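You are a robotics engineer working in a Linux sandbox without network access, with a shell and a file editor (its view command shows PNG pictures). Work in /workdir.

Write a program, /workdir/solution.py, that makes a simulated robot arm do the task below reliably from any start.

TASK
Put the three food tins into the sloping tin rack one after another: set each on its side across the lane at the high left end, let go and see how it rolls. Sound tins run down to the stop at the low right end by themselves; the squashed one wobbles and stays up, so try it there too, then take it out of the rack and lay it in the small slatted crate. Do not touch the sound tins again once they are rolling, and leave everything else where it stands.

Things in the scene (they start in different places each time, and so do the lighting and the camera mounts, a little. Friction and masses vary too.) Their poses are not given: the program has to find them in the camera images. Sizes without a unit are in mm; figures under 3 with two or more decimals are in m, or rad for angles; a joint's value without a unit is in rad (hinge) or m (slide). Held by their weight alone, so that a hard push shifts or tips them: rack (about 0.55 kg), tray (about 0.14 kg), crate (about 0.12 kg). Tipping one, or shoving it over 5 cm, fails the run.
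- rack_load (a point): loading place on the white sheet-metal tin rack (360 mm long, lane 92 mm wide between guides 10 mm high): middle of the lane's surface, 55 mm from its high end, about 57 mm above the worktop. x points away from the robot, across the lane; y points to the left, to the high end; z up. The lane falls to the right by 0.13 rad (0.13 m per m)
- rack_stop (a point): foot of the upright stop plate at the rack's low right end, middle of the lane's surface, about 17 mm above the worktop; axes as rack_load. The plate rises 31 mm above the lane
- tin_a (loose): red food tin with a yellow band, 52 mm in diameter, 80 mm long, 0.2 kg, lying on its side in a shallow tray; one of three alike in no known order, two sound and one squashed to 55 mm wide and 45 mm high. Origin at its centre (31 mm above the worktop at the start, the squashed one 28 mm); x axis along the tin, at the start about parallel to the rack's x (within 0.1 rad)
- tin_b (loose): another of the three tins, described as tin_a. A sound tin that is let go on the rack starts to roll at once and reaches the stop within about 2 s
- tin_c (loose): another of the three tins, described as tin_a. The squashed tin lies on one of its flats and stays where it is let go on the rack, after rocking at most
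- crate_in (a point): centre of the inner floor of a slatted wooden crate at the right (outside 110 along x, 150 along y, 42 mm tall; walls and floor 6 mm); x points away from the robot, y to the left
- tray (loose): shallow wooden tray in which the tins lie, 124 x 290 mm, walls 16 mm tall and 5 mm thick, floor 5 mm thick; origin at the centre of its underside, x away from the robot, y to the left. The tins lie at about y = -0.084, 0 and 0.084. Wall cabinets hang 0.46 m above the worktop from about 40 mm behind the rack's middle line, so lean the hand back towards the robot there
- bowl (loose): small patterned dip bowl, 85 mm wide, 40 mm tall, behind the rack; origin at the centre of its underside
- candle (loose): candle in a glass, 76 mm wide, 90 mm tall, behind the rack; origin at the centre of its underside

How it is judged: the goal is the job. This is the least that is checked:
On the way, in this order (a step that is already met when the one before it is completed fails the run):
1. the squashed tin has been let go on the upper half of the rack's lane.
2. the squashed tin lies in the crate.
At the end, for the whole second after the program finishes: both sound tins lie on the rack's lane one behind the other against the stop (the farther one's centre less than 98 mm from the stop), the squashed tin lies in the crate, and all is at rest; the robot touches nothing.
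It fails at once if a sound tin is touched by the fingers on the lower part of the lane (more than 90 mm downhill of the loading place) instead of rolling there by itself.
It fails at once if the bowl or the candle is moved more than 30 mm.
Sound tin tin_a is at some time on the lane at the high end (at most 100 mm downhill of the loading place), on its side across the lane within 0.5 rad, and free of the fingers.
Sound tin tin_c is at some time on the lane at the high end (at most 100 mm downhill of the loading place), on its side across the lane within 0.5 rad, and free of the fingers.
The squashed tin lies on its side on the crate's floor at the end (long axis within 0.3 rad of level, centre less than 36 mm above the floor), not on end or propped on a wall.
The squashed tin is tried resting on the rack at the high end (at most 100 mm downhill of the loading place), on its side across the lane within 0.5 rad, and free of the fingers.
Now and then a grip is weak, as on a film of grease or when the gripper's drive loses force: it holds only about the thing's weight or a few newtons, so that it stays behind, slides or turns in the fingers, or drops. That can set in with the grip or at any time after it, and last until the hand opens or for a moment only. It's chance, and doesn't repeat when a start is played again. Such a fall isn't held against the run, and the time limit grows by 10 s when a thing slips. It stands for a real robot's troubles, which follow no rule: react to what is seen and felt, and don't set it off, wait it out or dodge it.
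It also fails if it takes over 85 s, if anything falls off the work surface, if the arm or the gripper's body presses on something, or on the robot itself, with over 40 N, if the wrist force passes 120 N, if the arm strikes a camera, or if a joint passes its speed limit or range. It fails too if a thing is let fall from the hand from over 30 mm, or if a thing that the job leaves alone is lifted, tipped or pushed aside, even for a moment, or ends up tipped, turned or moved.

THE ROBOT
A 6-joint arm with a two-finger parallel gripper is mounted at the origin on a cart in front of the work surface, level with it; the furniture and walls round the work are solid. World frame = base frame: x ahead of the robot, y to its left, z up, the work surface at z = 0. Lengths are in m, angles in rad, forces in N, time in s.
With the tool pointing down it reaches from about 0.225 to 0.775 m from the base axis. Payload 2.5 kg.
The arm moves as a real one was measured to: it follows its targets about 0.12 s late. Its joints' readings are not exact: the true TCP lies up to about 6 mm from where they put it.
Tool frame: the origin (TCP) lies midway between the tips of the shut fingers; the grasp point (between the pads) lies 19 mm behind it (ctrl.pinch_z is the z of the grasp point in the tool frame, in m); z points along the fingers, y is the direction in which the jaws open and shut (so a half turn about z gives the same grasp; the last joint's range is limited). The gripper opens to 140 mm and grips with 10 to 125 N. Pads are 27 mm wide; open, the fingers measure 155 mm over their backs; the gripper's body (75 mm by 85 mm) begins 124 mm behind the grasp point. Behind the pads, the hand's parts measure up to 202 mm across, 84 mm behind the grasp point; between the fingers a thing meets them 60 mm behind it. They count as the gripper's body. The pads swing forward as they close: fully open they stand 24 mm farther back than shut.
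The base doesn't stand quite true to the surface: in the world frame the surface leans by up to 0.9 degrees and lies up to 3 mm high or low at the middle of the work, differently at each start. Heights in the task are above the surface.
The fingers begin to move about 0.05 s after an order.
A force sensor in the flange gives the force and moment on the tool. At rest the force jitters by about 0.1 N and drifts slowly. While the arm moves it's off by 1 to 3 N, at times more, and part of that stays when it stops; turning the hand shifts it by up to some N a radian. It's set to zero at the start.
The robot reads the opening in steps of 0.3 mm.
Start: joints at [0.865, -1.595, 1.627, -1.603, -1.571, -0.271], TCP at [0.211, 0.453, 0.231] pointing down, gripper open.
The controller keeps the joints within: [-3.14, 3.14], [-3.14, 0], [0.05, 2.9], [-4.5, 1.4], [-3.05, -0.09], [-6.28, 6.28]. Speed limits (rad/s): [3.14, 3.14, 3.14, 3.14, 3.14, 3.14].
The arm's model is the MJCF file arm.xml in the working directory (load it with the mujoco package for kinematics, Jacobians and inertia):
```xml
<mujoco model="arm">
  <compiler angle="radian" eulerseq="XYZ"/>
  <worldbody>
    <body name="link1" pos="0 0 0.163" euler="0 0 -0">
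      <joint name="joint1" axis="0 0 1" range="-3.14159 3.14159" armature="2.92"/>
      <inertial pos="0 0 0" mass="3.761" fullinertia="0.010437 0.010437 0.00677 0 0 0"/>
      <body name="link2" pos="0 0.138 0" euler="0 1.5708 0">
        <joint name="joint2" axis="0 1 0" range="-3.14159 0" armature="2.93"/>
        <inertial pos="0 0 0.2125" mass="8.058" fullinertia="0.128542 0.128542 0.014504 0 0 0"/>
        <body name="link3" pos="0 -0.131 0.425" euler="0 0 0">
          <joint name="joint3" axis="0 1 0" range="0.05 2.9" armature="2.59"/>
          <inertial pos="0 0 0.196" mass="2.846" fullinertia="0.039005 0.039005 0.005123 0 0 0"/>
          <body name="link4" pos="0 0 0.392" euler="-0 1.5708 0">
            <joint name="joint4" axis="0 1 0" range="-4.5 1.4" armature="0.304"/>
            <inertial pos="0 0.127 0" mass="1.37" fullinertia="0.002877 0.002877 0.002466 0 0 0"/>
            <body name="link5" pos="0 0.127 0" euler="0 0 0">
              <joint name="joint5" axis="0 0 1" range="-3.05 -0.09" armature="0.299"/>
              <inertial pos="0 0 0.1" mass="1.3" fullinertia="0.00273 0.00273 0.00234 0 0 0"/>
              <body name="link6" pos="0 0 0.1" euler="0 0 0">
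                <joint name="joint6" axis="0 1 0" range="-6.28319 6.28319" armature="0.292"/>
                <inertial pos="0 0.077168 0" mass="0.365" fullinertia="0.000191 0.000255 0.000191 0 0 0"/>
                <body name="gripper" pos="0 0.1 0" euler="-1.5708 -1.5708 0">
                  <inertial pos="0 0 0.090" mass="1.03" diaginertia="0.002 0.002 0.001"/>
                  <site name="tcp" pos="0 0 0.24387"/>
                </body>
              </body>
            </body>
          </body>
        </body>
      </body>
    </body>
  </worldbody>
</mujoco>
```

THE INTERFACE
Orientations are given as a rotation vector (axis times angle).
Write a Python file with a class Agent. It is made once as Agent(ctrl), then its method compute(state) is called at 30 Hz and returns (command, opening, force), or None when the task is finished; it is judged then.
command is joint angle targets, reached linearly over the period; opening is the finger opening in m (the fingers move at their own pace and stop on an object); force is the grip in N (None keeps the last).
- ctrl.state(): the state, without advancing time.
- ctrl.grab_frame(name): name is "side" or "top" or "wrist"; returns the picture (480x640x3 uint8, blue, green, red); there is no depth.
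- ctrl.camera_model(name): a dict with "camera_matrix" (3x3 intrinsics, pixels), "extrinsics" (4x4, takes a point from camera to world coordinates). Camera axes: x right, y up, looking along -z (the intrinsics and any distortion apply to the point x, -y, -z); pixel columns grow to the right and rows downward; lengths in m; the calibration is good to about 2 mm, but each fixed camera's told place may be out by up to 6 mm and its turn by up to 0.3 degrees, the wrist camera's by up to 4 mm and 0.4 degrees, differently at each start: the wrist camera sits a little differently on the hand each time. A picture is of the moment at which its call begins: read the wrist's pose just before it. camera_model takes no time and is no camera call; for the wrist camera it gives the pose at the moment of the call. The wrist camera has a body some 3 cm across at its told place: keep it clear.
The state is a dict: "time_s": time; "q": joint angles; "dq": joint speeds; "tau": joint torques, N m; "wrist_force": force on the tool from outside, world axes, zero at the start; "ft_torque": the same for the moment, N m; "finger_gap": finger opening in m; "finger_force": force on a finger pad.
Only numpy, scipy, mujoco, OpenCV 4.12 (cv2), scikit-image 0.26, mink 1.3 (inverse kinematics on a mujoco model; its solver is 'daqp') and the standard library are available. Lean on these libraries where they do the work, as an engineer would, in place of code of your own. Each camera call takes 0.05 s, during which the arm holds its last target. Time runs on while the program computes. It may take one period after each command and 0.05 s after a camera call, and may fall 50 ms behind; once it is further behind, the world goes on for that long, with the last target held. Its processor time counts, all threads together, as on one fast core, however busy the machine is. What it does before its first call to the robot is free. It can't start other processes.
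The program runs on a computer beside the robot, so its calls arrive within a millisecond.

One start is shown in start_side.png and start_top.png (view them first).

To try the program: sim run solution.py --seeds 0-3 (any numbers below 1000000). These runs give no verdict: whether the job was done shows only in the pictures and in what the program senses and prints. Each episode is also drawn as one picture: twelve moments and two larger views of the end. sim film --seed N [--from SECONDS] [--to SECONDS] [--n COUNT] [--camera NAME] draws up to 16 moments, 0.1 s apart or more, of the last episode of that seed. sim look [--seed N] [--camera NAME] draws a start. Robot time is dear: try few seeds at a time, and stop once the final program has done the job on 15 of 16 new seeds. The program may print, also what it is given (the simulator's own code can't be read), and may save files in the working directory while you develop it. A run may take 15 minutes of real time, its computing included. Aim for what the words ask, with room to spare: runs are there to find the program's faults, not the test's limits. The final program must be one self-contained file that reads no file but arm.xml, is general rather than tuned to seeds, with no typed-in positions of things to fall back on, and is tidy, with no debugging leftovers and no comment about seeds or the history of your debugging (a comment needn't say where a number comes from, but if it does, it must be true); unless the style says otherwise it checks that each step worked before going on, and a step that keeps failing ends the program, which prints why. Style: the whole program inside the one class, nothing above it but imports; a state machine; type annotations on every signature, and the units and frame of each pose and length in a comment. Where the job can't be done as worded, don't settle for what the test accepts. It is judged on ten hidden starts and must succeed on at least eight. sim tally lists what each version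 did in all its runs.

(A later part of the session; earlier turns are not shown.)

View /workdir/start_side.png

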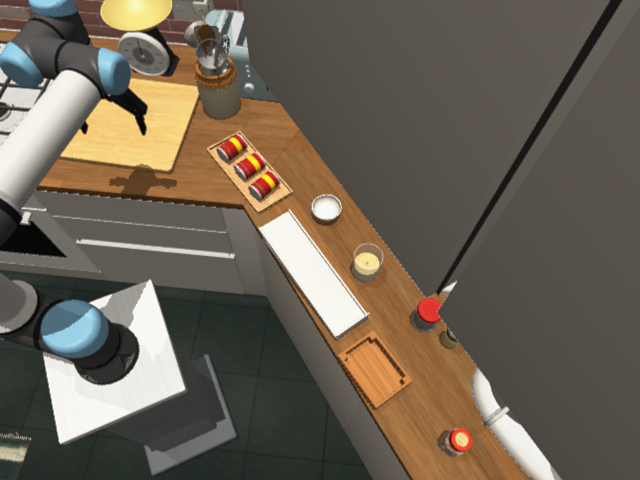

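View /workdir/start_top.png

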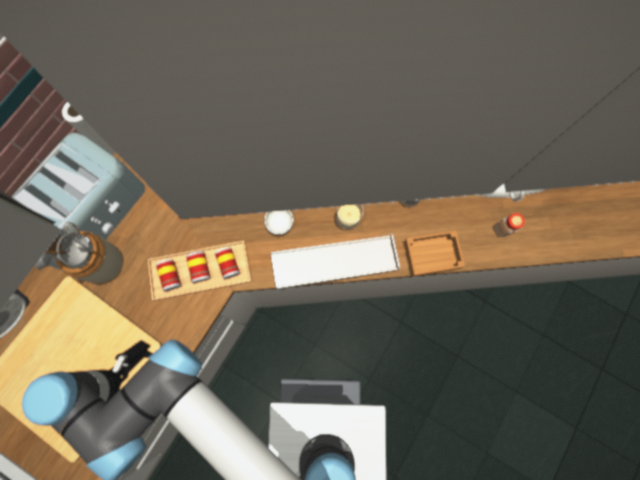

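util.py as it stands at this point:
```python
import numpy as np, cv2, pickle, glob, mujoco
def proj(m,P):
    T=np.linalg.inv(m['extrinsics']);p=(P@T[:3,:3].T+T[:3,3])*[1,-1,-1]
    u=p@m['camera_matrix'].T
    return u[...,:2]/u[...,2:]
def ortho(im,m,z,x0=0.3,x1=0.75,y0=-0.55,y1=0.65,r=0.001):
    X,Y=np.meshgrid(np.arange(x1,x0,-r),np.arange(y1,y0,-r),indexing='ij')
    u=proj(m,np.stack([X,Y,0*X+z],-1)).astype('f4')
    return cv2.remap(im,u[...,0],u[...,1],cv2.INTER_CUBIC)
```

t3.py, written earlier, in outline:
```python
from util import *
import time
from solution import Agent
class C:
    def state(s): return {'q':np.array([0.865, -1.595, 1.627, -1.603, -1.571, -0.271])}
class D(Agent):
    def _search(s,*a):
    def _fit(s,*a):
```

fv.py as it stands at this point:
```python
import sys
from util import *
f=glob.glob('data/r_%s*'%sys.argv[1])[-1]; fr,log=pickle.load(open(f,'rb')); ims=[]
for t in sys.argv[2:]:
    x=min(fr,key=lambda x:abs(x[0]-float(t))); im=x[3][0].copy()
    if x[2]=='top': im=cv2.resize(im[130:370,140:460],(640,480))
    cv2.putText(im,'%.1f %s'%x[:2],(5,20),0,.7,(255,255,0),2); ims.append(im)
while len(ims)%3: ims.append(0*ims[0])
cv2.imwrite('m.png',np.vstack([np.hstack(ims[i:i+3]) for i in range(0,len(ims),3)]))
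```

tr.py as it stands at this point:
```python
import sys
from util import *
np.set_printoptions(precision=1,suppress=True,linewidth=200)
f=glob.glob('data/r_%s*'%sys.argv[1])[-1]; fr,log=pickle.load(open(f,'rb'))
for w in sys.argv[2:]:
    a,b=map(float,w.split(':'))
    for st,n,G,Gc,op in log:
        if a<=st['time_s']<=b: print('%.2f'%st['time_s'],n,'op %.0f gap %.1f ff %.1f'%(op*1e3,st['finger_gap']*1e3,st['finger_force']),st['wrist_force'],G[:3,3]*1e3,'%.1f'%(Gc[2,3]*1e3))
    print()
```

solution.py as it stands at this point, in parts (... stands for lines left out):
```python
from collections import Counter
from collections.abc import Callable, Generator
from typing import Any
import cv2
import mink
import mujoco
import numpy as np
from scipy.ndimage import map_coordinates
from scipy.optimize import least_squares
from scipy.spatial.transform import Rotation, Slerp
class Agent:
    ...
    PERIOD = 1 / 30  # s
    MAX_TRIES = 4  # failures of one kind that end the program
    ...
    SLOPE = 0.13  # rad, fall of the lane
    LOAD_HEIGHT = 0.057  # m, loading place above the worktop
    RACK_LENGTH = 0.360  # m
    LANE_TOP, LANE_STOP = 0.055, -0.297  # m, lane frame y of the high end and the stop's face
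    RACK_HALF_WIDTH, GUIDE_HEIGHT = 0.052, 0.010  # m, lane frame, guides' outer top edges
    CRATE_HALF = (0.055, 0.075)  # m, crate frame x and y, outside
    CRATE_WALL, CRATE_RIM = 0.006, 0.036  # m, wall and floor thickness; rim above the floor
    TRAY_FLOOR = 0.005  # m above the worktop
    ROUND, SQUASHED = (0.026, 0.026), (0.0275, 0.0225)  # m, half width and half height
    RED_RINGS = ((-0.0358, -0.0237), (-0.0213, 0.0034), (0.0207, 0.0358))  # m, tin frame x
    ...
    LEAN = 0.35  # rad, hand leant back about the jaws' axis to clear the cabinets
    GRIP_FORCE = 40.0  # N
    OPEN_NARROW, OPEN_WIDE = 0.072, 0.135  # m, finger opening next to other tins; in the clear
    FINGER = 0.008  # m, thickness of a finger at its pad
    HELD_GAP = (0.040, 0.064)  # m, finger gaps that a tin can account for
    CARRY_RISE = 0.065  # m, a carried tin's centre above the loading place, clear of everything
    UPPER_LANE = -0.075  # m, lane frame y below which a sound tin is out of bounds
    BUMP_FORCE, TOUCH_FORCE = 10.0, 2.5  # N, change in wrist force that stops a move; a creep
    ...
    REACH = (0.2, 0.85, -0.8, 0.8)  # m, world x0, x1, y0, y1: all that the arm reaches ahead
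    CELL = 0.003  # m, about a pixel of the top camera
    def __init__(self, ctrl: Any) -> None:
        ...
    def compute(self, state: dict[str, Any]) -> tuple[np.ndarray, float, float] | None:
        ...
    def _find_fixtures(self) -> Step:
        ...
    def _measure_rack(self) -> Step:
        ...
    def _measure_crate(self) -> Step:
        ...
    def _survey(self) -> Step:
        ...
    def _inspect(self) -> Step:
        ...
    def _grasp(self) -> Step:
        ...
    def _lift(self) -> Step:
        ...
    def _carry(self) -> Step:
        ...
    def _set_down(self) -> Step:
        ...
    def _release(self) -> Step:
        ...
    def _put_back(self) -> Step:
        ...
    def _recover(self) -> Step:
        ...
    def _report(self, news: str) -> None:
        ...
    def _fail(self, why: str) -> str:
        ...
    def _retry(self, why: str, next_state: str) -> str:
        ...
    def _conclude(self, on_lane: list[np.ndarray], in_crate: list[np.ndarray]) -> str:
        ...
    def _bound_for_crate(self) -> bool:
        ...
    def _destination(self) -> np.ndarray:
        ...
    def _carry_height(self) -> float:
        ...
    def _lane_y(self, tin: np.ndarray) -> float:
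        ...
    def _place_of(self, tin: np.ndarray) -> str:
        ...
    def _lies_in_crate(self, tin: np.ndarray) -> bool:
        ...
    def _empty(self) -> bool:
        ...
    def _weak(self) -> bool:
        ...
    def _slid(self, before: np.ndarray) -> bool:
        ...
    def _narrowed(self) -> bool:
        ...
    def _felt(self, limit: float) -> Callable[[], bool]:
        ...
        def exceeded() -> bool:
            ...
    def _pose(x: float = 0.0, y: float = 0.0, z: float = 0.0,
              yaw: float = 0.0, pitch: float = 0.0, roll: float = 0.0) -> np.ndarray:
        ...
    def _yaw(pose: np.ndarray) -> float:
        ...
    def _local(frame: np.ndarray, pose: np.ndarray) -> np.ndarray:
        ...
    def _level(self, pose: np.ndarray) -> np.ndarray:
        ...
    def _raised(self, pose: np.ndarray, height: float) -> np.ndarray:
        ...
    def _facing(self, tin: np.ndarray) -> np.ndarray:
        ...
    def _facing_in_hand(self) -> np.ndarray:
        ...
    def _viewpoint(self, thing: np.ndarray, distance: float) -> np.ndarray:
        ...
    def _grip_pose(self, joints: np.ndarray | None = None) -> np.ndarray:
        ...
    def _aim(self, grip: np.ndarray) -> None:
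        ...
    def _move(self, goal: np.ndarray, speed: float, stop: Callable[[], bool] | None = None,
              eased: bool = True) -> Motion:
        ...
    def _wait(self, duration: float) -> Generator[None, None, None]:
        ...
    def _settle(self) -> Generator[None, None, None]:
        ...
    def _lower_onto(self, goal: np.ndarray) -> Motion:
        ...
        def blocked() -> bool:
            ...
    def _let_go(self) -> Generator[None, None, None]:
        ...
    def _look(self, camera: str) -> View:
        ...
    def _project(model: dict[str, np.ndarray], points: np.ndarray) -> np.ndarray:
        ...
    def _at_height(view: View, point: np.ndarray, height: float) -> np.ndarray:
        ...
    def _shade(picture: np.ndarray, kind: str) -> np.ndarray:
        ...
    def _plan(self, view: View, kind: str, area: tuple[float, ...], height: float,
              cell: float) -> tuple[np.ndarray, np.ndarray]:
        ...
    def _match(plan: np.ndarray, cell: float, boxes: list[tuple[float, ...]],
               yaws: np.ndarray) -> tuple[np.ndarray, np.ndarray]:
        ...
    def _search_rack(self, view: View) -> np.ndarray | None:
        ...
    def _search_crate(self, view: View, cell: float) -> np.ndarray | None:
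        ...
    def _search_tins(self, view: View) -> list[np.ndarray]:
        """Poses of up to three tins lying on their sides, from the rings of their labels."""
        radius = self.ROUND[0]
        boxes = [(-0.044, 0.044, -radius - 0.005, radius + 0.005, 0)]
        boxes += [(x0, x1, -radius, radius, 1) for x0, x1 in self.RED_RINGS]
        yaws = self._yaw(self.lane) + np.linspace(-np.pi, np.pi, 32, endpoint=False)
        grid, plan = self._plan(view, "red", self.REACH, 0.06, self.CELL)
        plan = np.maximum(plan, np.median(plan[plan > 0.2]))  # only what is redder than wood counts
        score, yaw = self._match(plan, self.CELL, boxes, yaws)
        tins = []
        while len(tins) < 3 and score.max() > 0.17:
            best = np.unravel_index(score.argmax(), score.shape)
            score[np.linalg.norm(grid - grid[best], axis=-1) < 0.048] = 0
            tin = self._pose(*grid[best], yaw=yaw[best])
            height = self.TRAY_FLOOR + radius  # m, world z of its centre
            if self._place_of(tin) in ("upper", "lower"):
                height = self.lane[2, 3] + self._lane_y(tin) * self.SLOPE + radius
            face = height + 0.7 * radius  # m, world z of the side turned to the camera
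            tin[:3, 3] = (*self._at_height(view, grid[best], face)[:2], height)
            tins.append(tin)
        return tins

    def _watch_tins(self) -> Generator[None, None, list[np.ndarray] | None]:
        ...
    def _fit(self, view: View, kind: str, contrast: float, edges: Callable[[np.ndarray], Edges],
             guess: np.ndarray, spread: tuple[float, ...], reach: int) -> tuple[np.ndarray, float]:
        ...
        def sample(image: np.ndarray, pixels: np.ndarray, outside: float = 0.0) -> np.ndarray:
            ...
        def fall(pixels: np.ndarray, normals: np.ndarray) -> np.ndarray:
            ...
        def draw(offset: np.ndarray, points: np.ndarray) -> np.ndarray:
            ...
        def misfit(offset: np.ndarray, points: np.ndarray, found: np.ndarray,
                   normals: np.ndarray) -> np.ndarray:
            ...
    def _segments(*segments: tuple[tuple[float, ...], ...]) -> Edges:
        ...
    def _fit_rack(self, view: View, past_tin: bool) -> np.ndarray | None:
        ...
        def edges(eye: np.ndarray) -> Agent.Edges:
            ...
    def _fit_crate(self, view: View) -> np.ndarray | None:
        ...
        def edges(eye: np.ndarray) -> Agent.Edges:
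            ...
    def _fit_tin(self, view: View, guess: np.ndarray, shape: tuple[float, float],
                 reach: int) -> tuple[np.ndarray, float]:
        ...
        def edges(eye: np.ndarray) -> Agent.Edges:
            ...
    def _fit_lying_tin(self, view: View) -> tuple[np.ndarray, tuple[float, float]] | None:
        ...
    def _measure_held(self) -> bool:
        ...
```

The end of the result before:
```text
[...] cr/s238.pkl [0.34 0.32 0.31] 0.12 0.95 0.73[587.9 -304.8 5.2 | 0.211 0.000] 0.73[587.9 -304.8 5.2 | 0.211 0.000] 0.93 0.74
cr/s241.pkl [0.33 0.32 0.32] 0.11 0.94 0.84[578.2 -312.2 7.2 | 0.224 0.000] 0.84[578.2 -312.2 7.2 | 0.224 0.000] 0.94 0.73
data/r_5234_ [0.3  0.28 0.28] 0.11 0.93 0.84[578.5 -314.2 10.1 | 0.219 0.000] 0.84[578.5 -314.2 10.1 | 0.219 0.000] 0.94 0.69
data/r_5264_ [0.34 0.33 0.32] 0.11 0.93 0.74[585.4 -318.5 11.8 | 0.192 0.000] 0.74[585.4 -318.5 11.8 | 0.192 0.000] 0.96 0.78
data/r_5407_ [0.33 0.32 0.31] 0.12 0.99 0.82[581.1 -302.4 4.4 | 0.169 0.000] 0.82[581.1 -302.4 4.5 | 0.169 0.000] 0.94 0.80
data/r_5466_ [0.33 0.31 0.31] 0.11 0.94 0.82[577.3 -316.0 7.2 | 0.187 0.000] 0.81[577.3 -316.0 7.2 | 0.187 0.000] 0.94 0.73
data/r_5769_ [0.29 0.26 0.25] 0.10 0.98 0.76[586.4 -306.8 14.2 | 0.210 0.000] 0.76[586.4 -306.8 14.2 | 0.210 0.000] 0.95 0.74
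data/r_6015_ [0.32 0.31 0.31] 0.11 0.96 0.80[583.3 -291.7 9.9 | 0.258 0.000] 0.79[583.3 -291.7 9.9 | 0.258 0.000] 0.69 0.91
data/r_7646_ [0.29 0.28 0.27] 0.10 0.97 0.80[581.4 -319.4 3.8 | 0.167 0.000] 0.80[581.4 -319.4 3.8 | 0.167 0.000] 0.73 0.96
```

```bash
cd /workdir; mkdir -p old; mv data/r_* old/; sed -i 's/score.max() > 0.17/score.max() > 0.145/' solution.py; cat solution.py devtail.py > dev.py; for s in 109 110 224 234 114; do sim run dev.py --seeds $s > log_$s.txt & done; wait; for s in 109 110 224 234 114; do grep -E "seed|peaks| s  |>grasp|>release|>set_down" log_$s.txt | grep -v drawn| cut -c1-165; done
cat > t10.py <<'E'
from util import *
from solution import Agent
from t3 import C,sh
class D(Agent):
    def _match(s,*a):
        r=super()._match(*a); s.sc=r[0].copy(); return r
    def _plan(s,*a):
        r=super()._plan(*a); s.g=r[0]; return r
for f in sorted(glob.glob('data/r_*')+glob.glob('old/r_*')):
    fr,log=pickle.load(open(f,'rb')); a=D(C()); a.lane=a._search_rack(fr[0][3]); o=f[:11]
    for v in (fr[0][3],fr[-1][3]):
        sc=[]
        for k in range(4):
            b=np.unravel_index(a._search_tins(v) and a.sc.argmax() if k==0 else a.sc.argmax(),a.sc.shape); sc.append(a.sc[b]); a.sc[np.linalg.norm(a.g-a.g[b],axis=-1)<.048]=0
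        o+=' '+str(np.round(sc,2))
    F=np.array([l[0]['wrist_force'] for l in log]); d=np.linalg.norm(F[3:]-F[:-3],axis=1); i=np.argsort(-d)[:3]+3
    print(o,[(log[k][1],round(log[k][0]['time_s'],1),round(d[k-3])) for k in i])
E
python t10.py
```

```text
seed 109: ran (55.79 s, 1.82 s of it while the program computed)
  peaks (forces smoothed over 0.04 s; joint_speed as a share of its limit): {'wrist_N': 7.11, 'joint_speed': 0.41}
      7.2 >grasp [545.9 297.1 27.4 | 0.366 0.005](0.0275, 0.0225) room 0.083 in lane [54.0 144.5 -53.3 | 0.148 -0.015]  m=re0.71 re0.97
     12.8 >set_down held [0.4 -5.2 -3.6 | -0.007 -0.008] gap 53.0 f 46 lane [525.3 139.0 61.5 | 0.216 0.000]  m=re0.92 wh0.93
     15.1 >release in dest [0.0 -0.2 21.2 | -0.000 -0.000]  m=
     16.8 s  the tin stayed up
     17.7 >grasp [525.5 138.8 80.2 | 0.219 0.009](0.0275, 0.0225) room 0.239 in lane [0.1 2.2 18.6 | 0.004 0.008]  m=re0.71 re0.97
     24.2 >set_down held [-0.3 -5.6 0.3 | -0.012 -0.004] gap 53.5 f 41 lane [525.3 139.0 61.5 | 0.216 0.000]  m=re0.86
     26.9 >release in dest [0.1 -0.1 21.0 | 0.000 0.000]  m=
     28.4 s  the squashed tin lies in the crate
     31.9 >grasp [531.9 379.6 28.4 | 0.396 0.008](0.026, 0.026) room 0.083 in lane [58.2 227.3 -63.1 | 0.179 -0.015]  m=re0.97 re0.72
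     37.9 >set_down held [0.3 -5.3 0.2 | -0.016 -0.013] gap 50.1 f 40 lane [525.2 139.0 61.5 | 0.217 0.000]  m=re0.91 wh0.94
     40.3 >release in dest [-0.1 -0.4 23.5 | -0.000 -0.000]  m=
     42.0 s  the tin rolled
     43.5 >grasp [506.8 460.0 27.1 | 0.389 0.009](0.026, 0.026) room 0.290 in lane [51.1 310.3 -75.2 | 0.172 -0.013]  m=re0.97 re0.71
     49.8 >set_down held [0.3 -5.2 0.6 | -0.011 -0.013] gap 50.1 f 40 lane [526.5 133.1 61.5 | 0.218 0.000]  m=re0.92 wh0.96
     52.2 >release in dest [0.0 -0.4 23.6 | -0.000 0.000]  m=
     54.3 s  the tin rolled
     54.3 s  done: the second sound tin lies 78 mm from the stop
seed 110: ran (54.4 s, 1.82 s of it while the program computed)
  peaks (forces smoothed over 0.04 s; joint_speed as a share of its limit): {'wrist_N': 5.57, 'joint_speed': 0.42}
      7.0 >grasp [524.4 290.1 31.6 | 0.394 0.017](0.026, 0.026) room 0.083 in lane [40.1 154.5 -47.9 | 0.164 -0.004]  m=re0.96 re0.74
     12.4 >set_down held [-0.0 -1.2 -0.9 | -0.001 -0.006] gap 50.1 f 41 lane [521.8 125.4 59.1 | 0.230 0.000]  m=re0.91 wh0.98
     14.7 >release in dest [0.1 -0.2 25.2 | -0.000 0.000]  m=
     16.4 s  the tin rolled
     17.8 >grasp [512.3 374.2 30.1 | 0.304 0.002](0.0275, 0.0225) room 0.086 in lane [47.5 238.6 -60.4 | 0.073 -0.007]  m=re0.69 re0.94
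     23.6 >set_down held [0.2 -1.4 -1.8 | 0.001 0.009] gap 53.5 f 41 lane [523.3 118.4 59.1 | 0.232 0.000]  m=re0.89 wh0.98
     25.9 >release in dest [0.1 -0.1 22.5 | -0.000 0.000]  m=
     27.5 s  the tin stayed up
     28.5 >grasp [523.9 115.1 79.9 | 0.231 0.011](0.0275, 0.0225) room 0.270 in lane [-0.2 -0.6 21.0 | 0.001 0.011]  m=re0.71 re0.97
     34.7 >set_down held [-0.1 -1.5 -1.2 | 0.001 -0.001] gap 53.5 f 41 lane [523.3 118.4 59.1 | 0.232 0.000]  m=re0.88
     37.5 >release in dest [0.1 -0.1 19.7 | 0.000 0.000]  m=
     39.0 s  the squashed tin lies in the crate
     42.6 >grasp [501.0 458.8 32.4 | 0.357 0.016](0.026, 0.026) room 0.312 in lane [56.5 330.1 -70.1 | 0.127 -0.001]  m=re0.97 re0.72
     48.8 >set_down held [-0.0 -1.3 -0.8 | 0.000 -0.006] gap 50.1 f 40 lane [523.2 118.2 59.1 | 0.231 0.000]  m=re0.91 wh0.98
     51.1 >release in dest [0.1 -0.2 25.1 | -0.000 0.000]  m=
     52.8 s  the tin rolled
     52.8 s  done: the second sound tin lies 74 mm from the stop
seed 224: ran (60.87 s, 2.07 s of it while the program computed)
  peaks (forces smoothed over 0.04 s; joint_speed as a share of its limit): {'wrist_N': 8.94, 'joint_speed': 0.41}
      7.0 >grasp [536.6 282.8 29.2 | 0.310 -0.001](0.026, 0.026) room 0.086 in lane [46.4 160.1 -48.6 | 0.102 -0.014]  m=re0.98 re0.72
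     12.5 >set_down held [0.6 -3.8 -0.1 | 0.010 -0.011] gap 50.4 f 40 lane [525.4 111.3 56.7 | 0.207 0.000]  m=re0.94 wh0.96
     14.7 >release in dest [-0.1 -0.0 26.2 | -0.000 -0.000]  m=
     16.4 s  the tin rolled
     17.8 >grasp [521.8 369.1 27.5 | 0.388 -0.010](0.0275, 0.0225) room 0.081 in lane [49.5 247.1 -61.7 | 0.178 -0.033]  m=re0.70 re0.97
     23.8 >set_down held [1.2 -3.9 -0.8 | 0.009 -0.004] gap 53.8 f 40 lane [526.9 103.5 56.7 | 0.206 0.000]  m=re0.92 wh0.98
     25.9 >release in dest [0.2 0.0 23.5 | 0.000 0.001]  m=
     27.6 s  the tin stayed up
     28.5 >grasp [527.8 100.7 78.5 | 0.214 -0.003](0.0275, 0.0225) room 0.267 in lane [0.3 -0.1 22.0 | 0.007 -0.004]  m=re0.71 re0.98
     31.0 s  the grip is weak or the tin slides in it
     35.2 >grasp [528.9 100.5 77.9 | 0.216 0.002](0.0275, 0.0225) room 0.267 in lane [1.4 -0.6 21.5 | 0.010 0.001]  m=re0.71 re0.98
     41.4 >set_down held [0.8 -4.4 -0.6 | 0.004 -0.014] gap 53.8 f 40 lane [526.9 103.5 56.7 | 0.206 0.000]  m=re0.87
     44.0 >release in dest [0.1 -0.1 21.0 | 0.000 0.000]  m=
     45.6 s  the squashed tin lies in the crate
     49.2 >grasp [500.6 449.9 30.1 | 0.289 0.000](0.026, 0.026) room 0.315 in lane [45.2 338.1 -71.0 | 0.082 -0.011]  m=re0.98 re0.71
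     55.5 >set_down held [0.4 -3.8 -0.2 | 0.010 -0.012] gap 50.4 f 40 lane [526.9 103.4 56.7 | 0.205 0.000]  m=re0.92 wh0.96
     57.7 >release in dest [0.1 -0.1 26.1 | -0.000 0.000]  m=
     59.3 s  the tin rolled
     59.3 s  done: the second sound tin lies 81 mm from the stop
seed 234: ran (55.33 s, 2.02 s of it while the program computed)
  peaks (forces smoothed over 0.04 s; joint_speed as a share of its limit): {'wrist_N': 9.44, 'joint_speed': 0.41}
      7.0 >grasp [540.1 293.5 32.8 | 0.373 0.007](0.026, 0.026) room 0.085 in lane [47.7 160.9 -46.8 | 0.155 -0.013]  m=re0.97 re0.74
     12.5 >set_down held [0.7 -3.3 -0.8 | 0.006 -0.001] gap 50.4 f 40 lane [529.5 121.3 58.4 | 0.219 0.000]  m=re0.89 wh0.96
     14.8 >release in dest [-0.0 -0.2 25.0 | -0.000 -0.000]  m=
     16.5 s  the tin rolled
     17.9 >grasp [517.0 376.8 33.4 | 0.302 0.012](0.026, 0.026) room 0.079 in lane [43.2 246.8 -57.4 | 0.085 0.001]  m=re0.97 re0.72
     23.8 >set_down held [0.1 -3.3 -0.4 | 0.001 -0.007] gap 50.4 f 40 lane [531.4 112.3 58.4 | 0.219 0.000]  m=re0.90 wh0.98
     26.1 >release in dest [0.2 -0.3 25.0 | 0.000 0.001]  m=
     27.8 s  the tin rolled
     29.4 >grasp [511.6 457.8 32.1 | 0.417 0.013](0.0275, 0.0225) room 0.314 in lane [55.7 335.3 -70.3 | 0.198 -0.012]  m=re0.70 re0.97
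     35.6 >set_down held [0.5 -3.3 -1.6 | -0.004 -0.007] gap 53.8 f 40 lane [531.7 110.0 58.4 | 0.219 0.000]  m=re0.89 wh0.95
     37.9 >release in dest [-0.1 0.0 22.3 | -0.000 -0.000]  m=
     39.9 s  the tin stayed up
     40.9 >grasp [532.1 106.4 79.8 | 0.213 0.004](0.0275, 0.0225) room 0.217 in lane [-0.3 -0.8 21.8 | -0.005 0.005]  m=re0.68 re0.97
     47.1 >set_down held [-0.2 -3.7 -1.7 | 0.002 -0.000] gap 53.8 f 40 lane [531.7 110.0 58.4 | 0.219 0.000]  m=re0.71
     49.8 >release in dest [0.0 -0.0 19.7 | 0.000 0.000]  m=
     51.5 s  the squashed tin lies in the crate
     53.8 s  done: the second sound tin lies 81 mm from the stop
seed 114: ran (55.03 s, 1.77 s of it while the program computed)
  peaks (forces smoothed over 0.04 s; joint_speed as a share of its limit): {'wrist_N': 15.85, 'joint_speed': 0.43}
      7.1 >grasp [544.1 281.9 20.0 | 0.293 0.009](0.0275, 0.0225) room 0.082 in lane [64.1 156.8 -54.8 | 0.048 0.003]  m=re0.70 re0.97
     12.7 >set_down held [-0.2 -1.4 -1.3 | 0.001 -0.018] gap 53.8 f 40 lane [521.7 108.3 54.0 | 0.245 0.000]  m=re0.91 wh0.95
     15.0 >release in dest [-0.1 -0.0 21.9 | -0.000 -0.000]  m=
     16.6 s  the tin stayed up
     17.6 >grasp [522.2 105.9 72.9 | 0.242 0.019](0.0275, 0.0225) room 0.259 in lane [-0.1 0.0 19.0 | 0.000 0.020]  m=re0.71 re0.98
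     23.8 >set_down held [-0.2 -1.6 -1.7 | 0.005 -0.012] gap 53.8 f 40 lane [521.7 108.3 54.0 | 0.245 0.000]  m=re0.87
     26.4 >release in dest [0.0 -0.0 20.5 | 0.000 0.000]  m=
     28.1 s  the squashed tin lies in the crate
     31.4 >grasp [533.1 368.6 21.3 | 0.419 0.015](0.026, 0.026) room 0.085 in lane [74.1 243.4 -64.8 | 0.174 -0.008]  m=re0.96 re0.71
     37.4 >set_down held [-0.2 -1.3 0.7 | 0.003 -0.015] gap 50.4 f 40 lane [514.8 113.7 54.0 | 0.244 0.000]  m=re0.92 wh0.94
     39.8 >release in dest [0.3 -0.3 23.9 | 0.000 0.001]  m=
     41.5 s  the tin rolled
     43.1 >grasp [508.9 456.3 21.2 | 0.248 0.018](0.026, 0.026) room 0.310 in lane [77.2 326.7 -75.8 | 0.005 0.017]  m=re0.97 re0.71
     49.4 >set_down held [-0.5 -1.3 0.4 | 0.001 -0.022] gap 50.4 f 40 lane [522.3 110.8 54.0 | 0.248 0.000]  m=re0.92 wh0.98
     51.8 >release in dest [0.1 -0.3 24.1 | 0.000 0.000]  m=
     53.5 s  the tin rolled
     53.5 s  done: the second sound tin lies 75 mm from the stop
data/r_5280 [0.34 0.33 0.3  0.12] [0.33 0.33 0.32 0.12] [('grasp', 19.8, 19), ('grasp', 19.9, 18), ('grasp', 30.5, 16)]
data/r_5349 [0.32 0.31 0.3  0.11] [0.31 0.29 0.29 0.11] [('grasp', 9.2, 24), ('grasp', 19.6, 16), ('set_down', 39.7, 15)]
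data/r_5380 [0.32 0.32 0.28 0.12] [0.31 0.31 0.29 0.12] [('grasp', 31.4, 18), ('grasp', 31.5, 14), ('grasp', 42.9, 13)]
data/r_5426 [0.32 0.31 0.31 0.11] [0.32 0.31 0.29 0.11] [('grasp', 9.3, 20), ('grasp', 9.4, 18), ('set_down', 26.7, 10)]
data/r_5932 [0.24 0.24 0.21 0.1 ] [0.25 0.21 0.18 0.09] [('grasp', 19.9, 15), ('grasp', 37.2, 13), ('grasp', 20.0, 13)]
old/r_5234_ [0.3  0.28 0.28 0.11] [0.29 0.28 0.25 0.1 ] [('grasp', 31.1, 20), ('grasp', 31.2, 18), ('grasp', 42.0, 17)]
old/r_5264_ [0.34 0.33 0.32 0.11] [0.32 0.32 0.29 0.11] [('grasp', 31.1, 21), ('grasp', 31.2, 19), ('grasp', 42.3, 19)]
old/r_5407_ [0.33 0.32 0.31 0.12] [0.32 0.31 0.27 0.11] [('grasp', 32.0, 19), ('grasp', 32.1, 18), ('grasp', 43.6, 17)]
old/r_5466_ [0.33 0.31 0.31 0.11] [0.32 0.31 0.27 0.11] [('grasp', 32.4, 20), ('grasp', 32.5, 18), ('grasp', 44.2, 15)]
old/r_5769_ [0.29 0.26 0.25 0.1 ] [0.3  0.25 0.24 0.09] [('grasp', 36.4, 20), ('grasp', 36.5, 18), ('grasp', 47.3, 17)]
old/r_6015_ [0.32 0.31 0.31 0.11] [0.31 0.31 0.29 0.11] [('grasp', 8.9, 21), ('grasp', 16.6, 21), ('grasp', 9.0, 19)]
old/r_7646_ [0.29 0.28 0.27 0.1 ] [0.29 0.28 0.25 0.09] [('grasp', 67.9, 22), ('grasp', 17.5, 19), ('grasp', 17.6, 18)]
```

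```bash
cd /workdir; python fv.py 5349 12.7 16.6 17.6 19.9 21.5 30.1 37.4 41.5 49.4; python tr.py 5349 19.4:20.6 39.2:39.9
```

View /workdir/m.png

```text
19.42 grasp op 72 gap 72.1 ff 0.0 [-1.1 -1.7 -0.4] [522.2 105.6  75.3] 74.8
19.45 grasp op 72 gap 72.1 ff 0.1 [-1.3 -1.2 -0. ] [522.2 105.6  75.1] 74.8
19.48 grasp op 72 gap 72.1 ff 0.2 [-1.4 -1.4  0.4] [522.2 105.6  75. ] 74.8
19.52 grasp op 0 gap 72.1 ff 0.3 [-1.7 -1.6  0.7] [522.2 105.6  74.9] 74.8
19.55 grasp op 0 gap 72.1 ff 0.4 [-1.7 -1.4  0.5] [522.2 105.6  74.9] 74.8
19.58 grasp op 0 gap 69.7 ff 2.0 [-1.7 -5.5  2.9] [522.3 105.6  74.9] 74.8
19.62 grasp op 0 gap 62.3 ff 3.2 [-1.5 -6.9  5.8] [522.6 105.1  75.1] 74.8
19.65 grasp op 0 gap 54.3 ff 28.3 [-6.2 -5.  15.1] [522.8 105.1  75.4] 74.8
19.68 grasp op 0 gap 53.8 ff 44.7 [-2.9 -3.8  8.7] [522.9 105.3  75.6] 74.8
19.72 grasp op 0 gap 53.8 ff 44.5 [-3.1 -3.4  8.4] [522.9 105.3  75.6] 74.8
19.75 grasp op 0 gap 53.8 ff 44.5 [-2.9 -3.7  8.1] [522.9 105.3  75.6] 74.8
19.78 grasp op 0 gap 53.8 ff 44.5 [-2.9 -3.8  8.3] [522.9 105.3  75.6] 74.8
19.82 grasp op 0 gap 53.8 ff 44.5 [-2.7 -3.5  8.2] [522.9 105.3  75.6] 74.8
19.85 grasp op 0 gap 53.8 ff 44.5 [-2.7 -3.9  7.9] [522.9 105.3  75.6] 74.8
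19.88 grasp op 0 gap 53.8 ff 44.5 [-2.7 -3.6  8.1] [522.9 105.3  75.6] 74.8
19.92 grasp op 0 gap 53.8 ff 44.5 [-2.8 -3.8  8.1] [522.9 105.3  75.6] 74.8
19.95 grasp op 0 gap 53.8 ff 44.5 [-2.8 -3.8  8.1] [522.9 105.3  75.6] 74.8
19.98 lift op 0 gap 53.8 ff 44.5 [-2.9 -3.7  8.2] [522.9 105.3  75.6] 75.1
20.07 lift op 0 gap 53.8 ff 44.5 [-2.7 -3.6  7.9] [522.9 105.3  75.6] 75.9
20.10 lift op 0 gap 53.8 ff 44.2 [-2.3 -3.5  7.1] [522.9 105.3  75.7] 77.2
20.13 lift op 0 gap 53.8 ff 43.1 [-1.1 -3.3  3.9] [522.8 105.3  75.7] 78.9
20.17 lift op 0 gap 53.8 ff 40.9 [-0.2 -2.8 -0.5] [522.7 105.3  76. ] 80.9
20.20 lift op 0 gap 53.8 ff 40.1 [-1.1 -1.4 -2.7] [522.4 105.4  76.5] 83.1
20.23 lift op 0 gap 53.8 ff 40.1 [-1.3 -1.3 -3.4] [522.2 105.5  77.3] 85.4
20.27 lift op 0 gap 53.8 ff 40.1 [-1.5 -1.4 -3.3] [522.1 105.5  78.7] 87.6
20.30 lift op 0 gap 53.8 ff 40.1 [-1.4 -1.2 -3.5] [522.2 105.5  80.4] 89.6
20.33 lift op 0 gap 53.8 ff 40.1 [-1.2 -1.8 -2.2] [522.3 105.5  82.4] 91.3
20.37 lift op 0 gap 53.8 ff 40.1 [-1.3 -1.2 -2.1] [522.4 105.4  84.5] 92.6
20.40 lift op 0 gap 53.8 ff 40.1 [-0.6 -1.5 -2.2] [522.5 105.4  86.5] 93.4
20.43 lift op 0 gap 53.8 ff 40.1 [-1.2 -2.  -2.1] [522.6 105.4  88.4] 93.6
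20.47 lift op 0 gap 53.8 ff 40.1 [-1.3 -1.9 -2.3] [522.7 105.3  90.1] 93.6
20.50 lift op 0 gap 53.8 ff 40.1 [-1.4 -1.4 -2.2] [522.8 105.3  91.4] 93.6
20.53 lift op 0 gap 53.8 ff 40.1 [-1.4 -1.6 -2.4] [522.8 105.3  92.3] 93.6
20.57 lift op 0 gap 53.8 ff 40.1 [-1.7 -1.6 -2.4] [522.8 105.3  92.8] 93.6
20.60 lift op 0 gap 53.8 ff 40.1 [-1.2 -1.6 -2.6] [522.8 105.3  93.1] 93.6

39.21 set_down op 0 gap 50.4 ff 40.0 [-0.2 -1.5 -1.2] [515.5 111.9  82. ] 80.4
39.24 set_down op 0 gap 50.4 ff 40.0 [-0.1 -1.2 -1.1] [515.5 111.9  81.6] 80.0
39.27 set_down op 0 gap 50.4 ff 40.0 [-0.3 -1.2 -0.9] [515.5 111.9  81.2] 79.6
39.31 set_down op 0 gap 50.4 ff 40.0 [-0.3 -1.3 -1. ] [515.5 111.9  80.8] 79.2
39.34 set_down op 0 gap 50.4 ff 40.0 [-0.2 -1.5 -1.2] [515.5 111.9  80.4] 78.8
39.38 set_down op 0 gap 50.4 ff 40.0 [-0.8 -1.1 -1.1] [515.5 111.9  80. ] 78.4
39.41 set_down op 0 gap 50.4 ff 40.0 [-0.5 -1.  -1.4] [515.5 111.9  79.6] 78.0
39.44 set_down op 0 gap 50.4 ff 40.0 [-0.7 -1.  -1.2] [515.5 111.9  79.2] 77.6
39.48 set_down op 0 gap 50.4 ff 40.0 [-0.3 -0.8 -1.4] [515.5 111.9  78.8] 77.2
39.51 set_down op 0 gap 50.4 ff 40.0 [-0.3 -1.1 -1.1] [515.5 111.9  78.4] 76.8
39.54 set_down op 0 gap 50.4 ff 40.0 [ 0.1 -1.  -1.3] [515.5 111.9  78. ] 76.4
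39.58 set_down op 0 gap 50.4 ff 40.0 [-0.3 -0.9 -1.5] [515.5 111.9  77.7] 76.0
39.61 set_down op 0 gap 50.4 ff 41.4 [-1.7 -1.3  0.9] [515.5 111.9  77.3] 75.6
39.64 set_down op 0 gap 50.4 ff 43.7 [-3.7 -2.   6.2] [515.6 111.9  77. ] 77.0
39.67 set_down op 0 gap 50.4 ff 46.0 [-7.2 -2.6 12.1] [515.8 111.9  76.9] 77.0
39.71 set_down op 0 gap 50.4 ff 45.5 [-5.6 -1.9  9.6] [515.9 111.9  76.9] 77.0
39.74 set_down op 0 gap 50.4 ff 44.1 [-4.1 -1.8  6.1] [515.9 111.9  77.1] 77.0
39.77 set_down op 0 gap 50.4 ff 43.2 [-3.  -1.5  3.9] [515.8 111.9  77.1] 77.0
39.81 set_down op 0 gap 50.4 ff 42.6 [-2.7 -1.3  2.9] [515.8 111.9  77.2] 77.0
39.84 release op 135 gap 50.4 ff 42.4 [-2.5 -1.4  2.5] [515.8 111.9  77.2] 77.8
39.88 release op 135 gap 50.4 ff 42.2 [-2.2 -1.4  2.2] [515.7 111.9  77.2] 80.1
```

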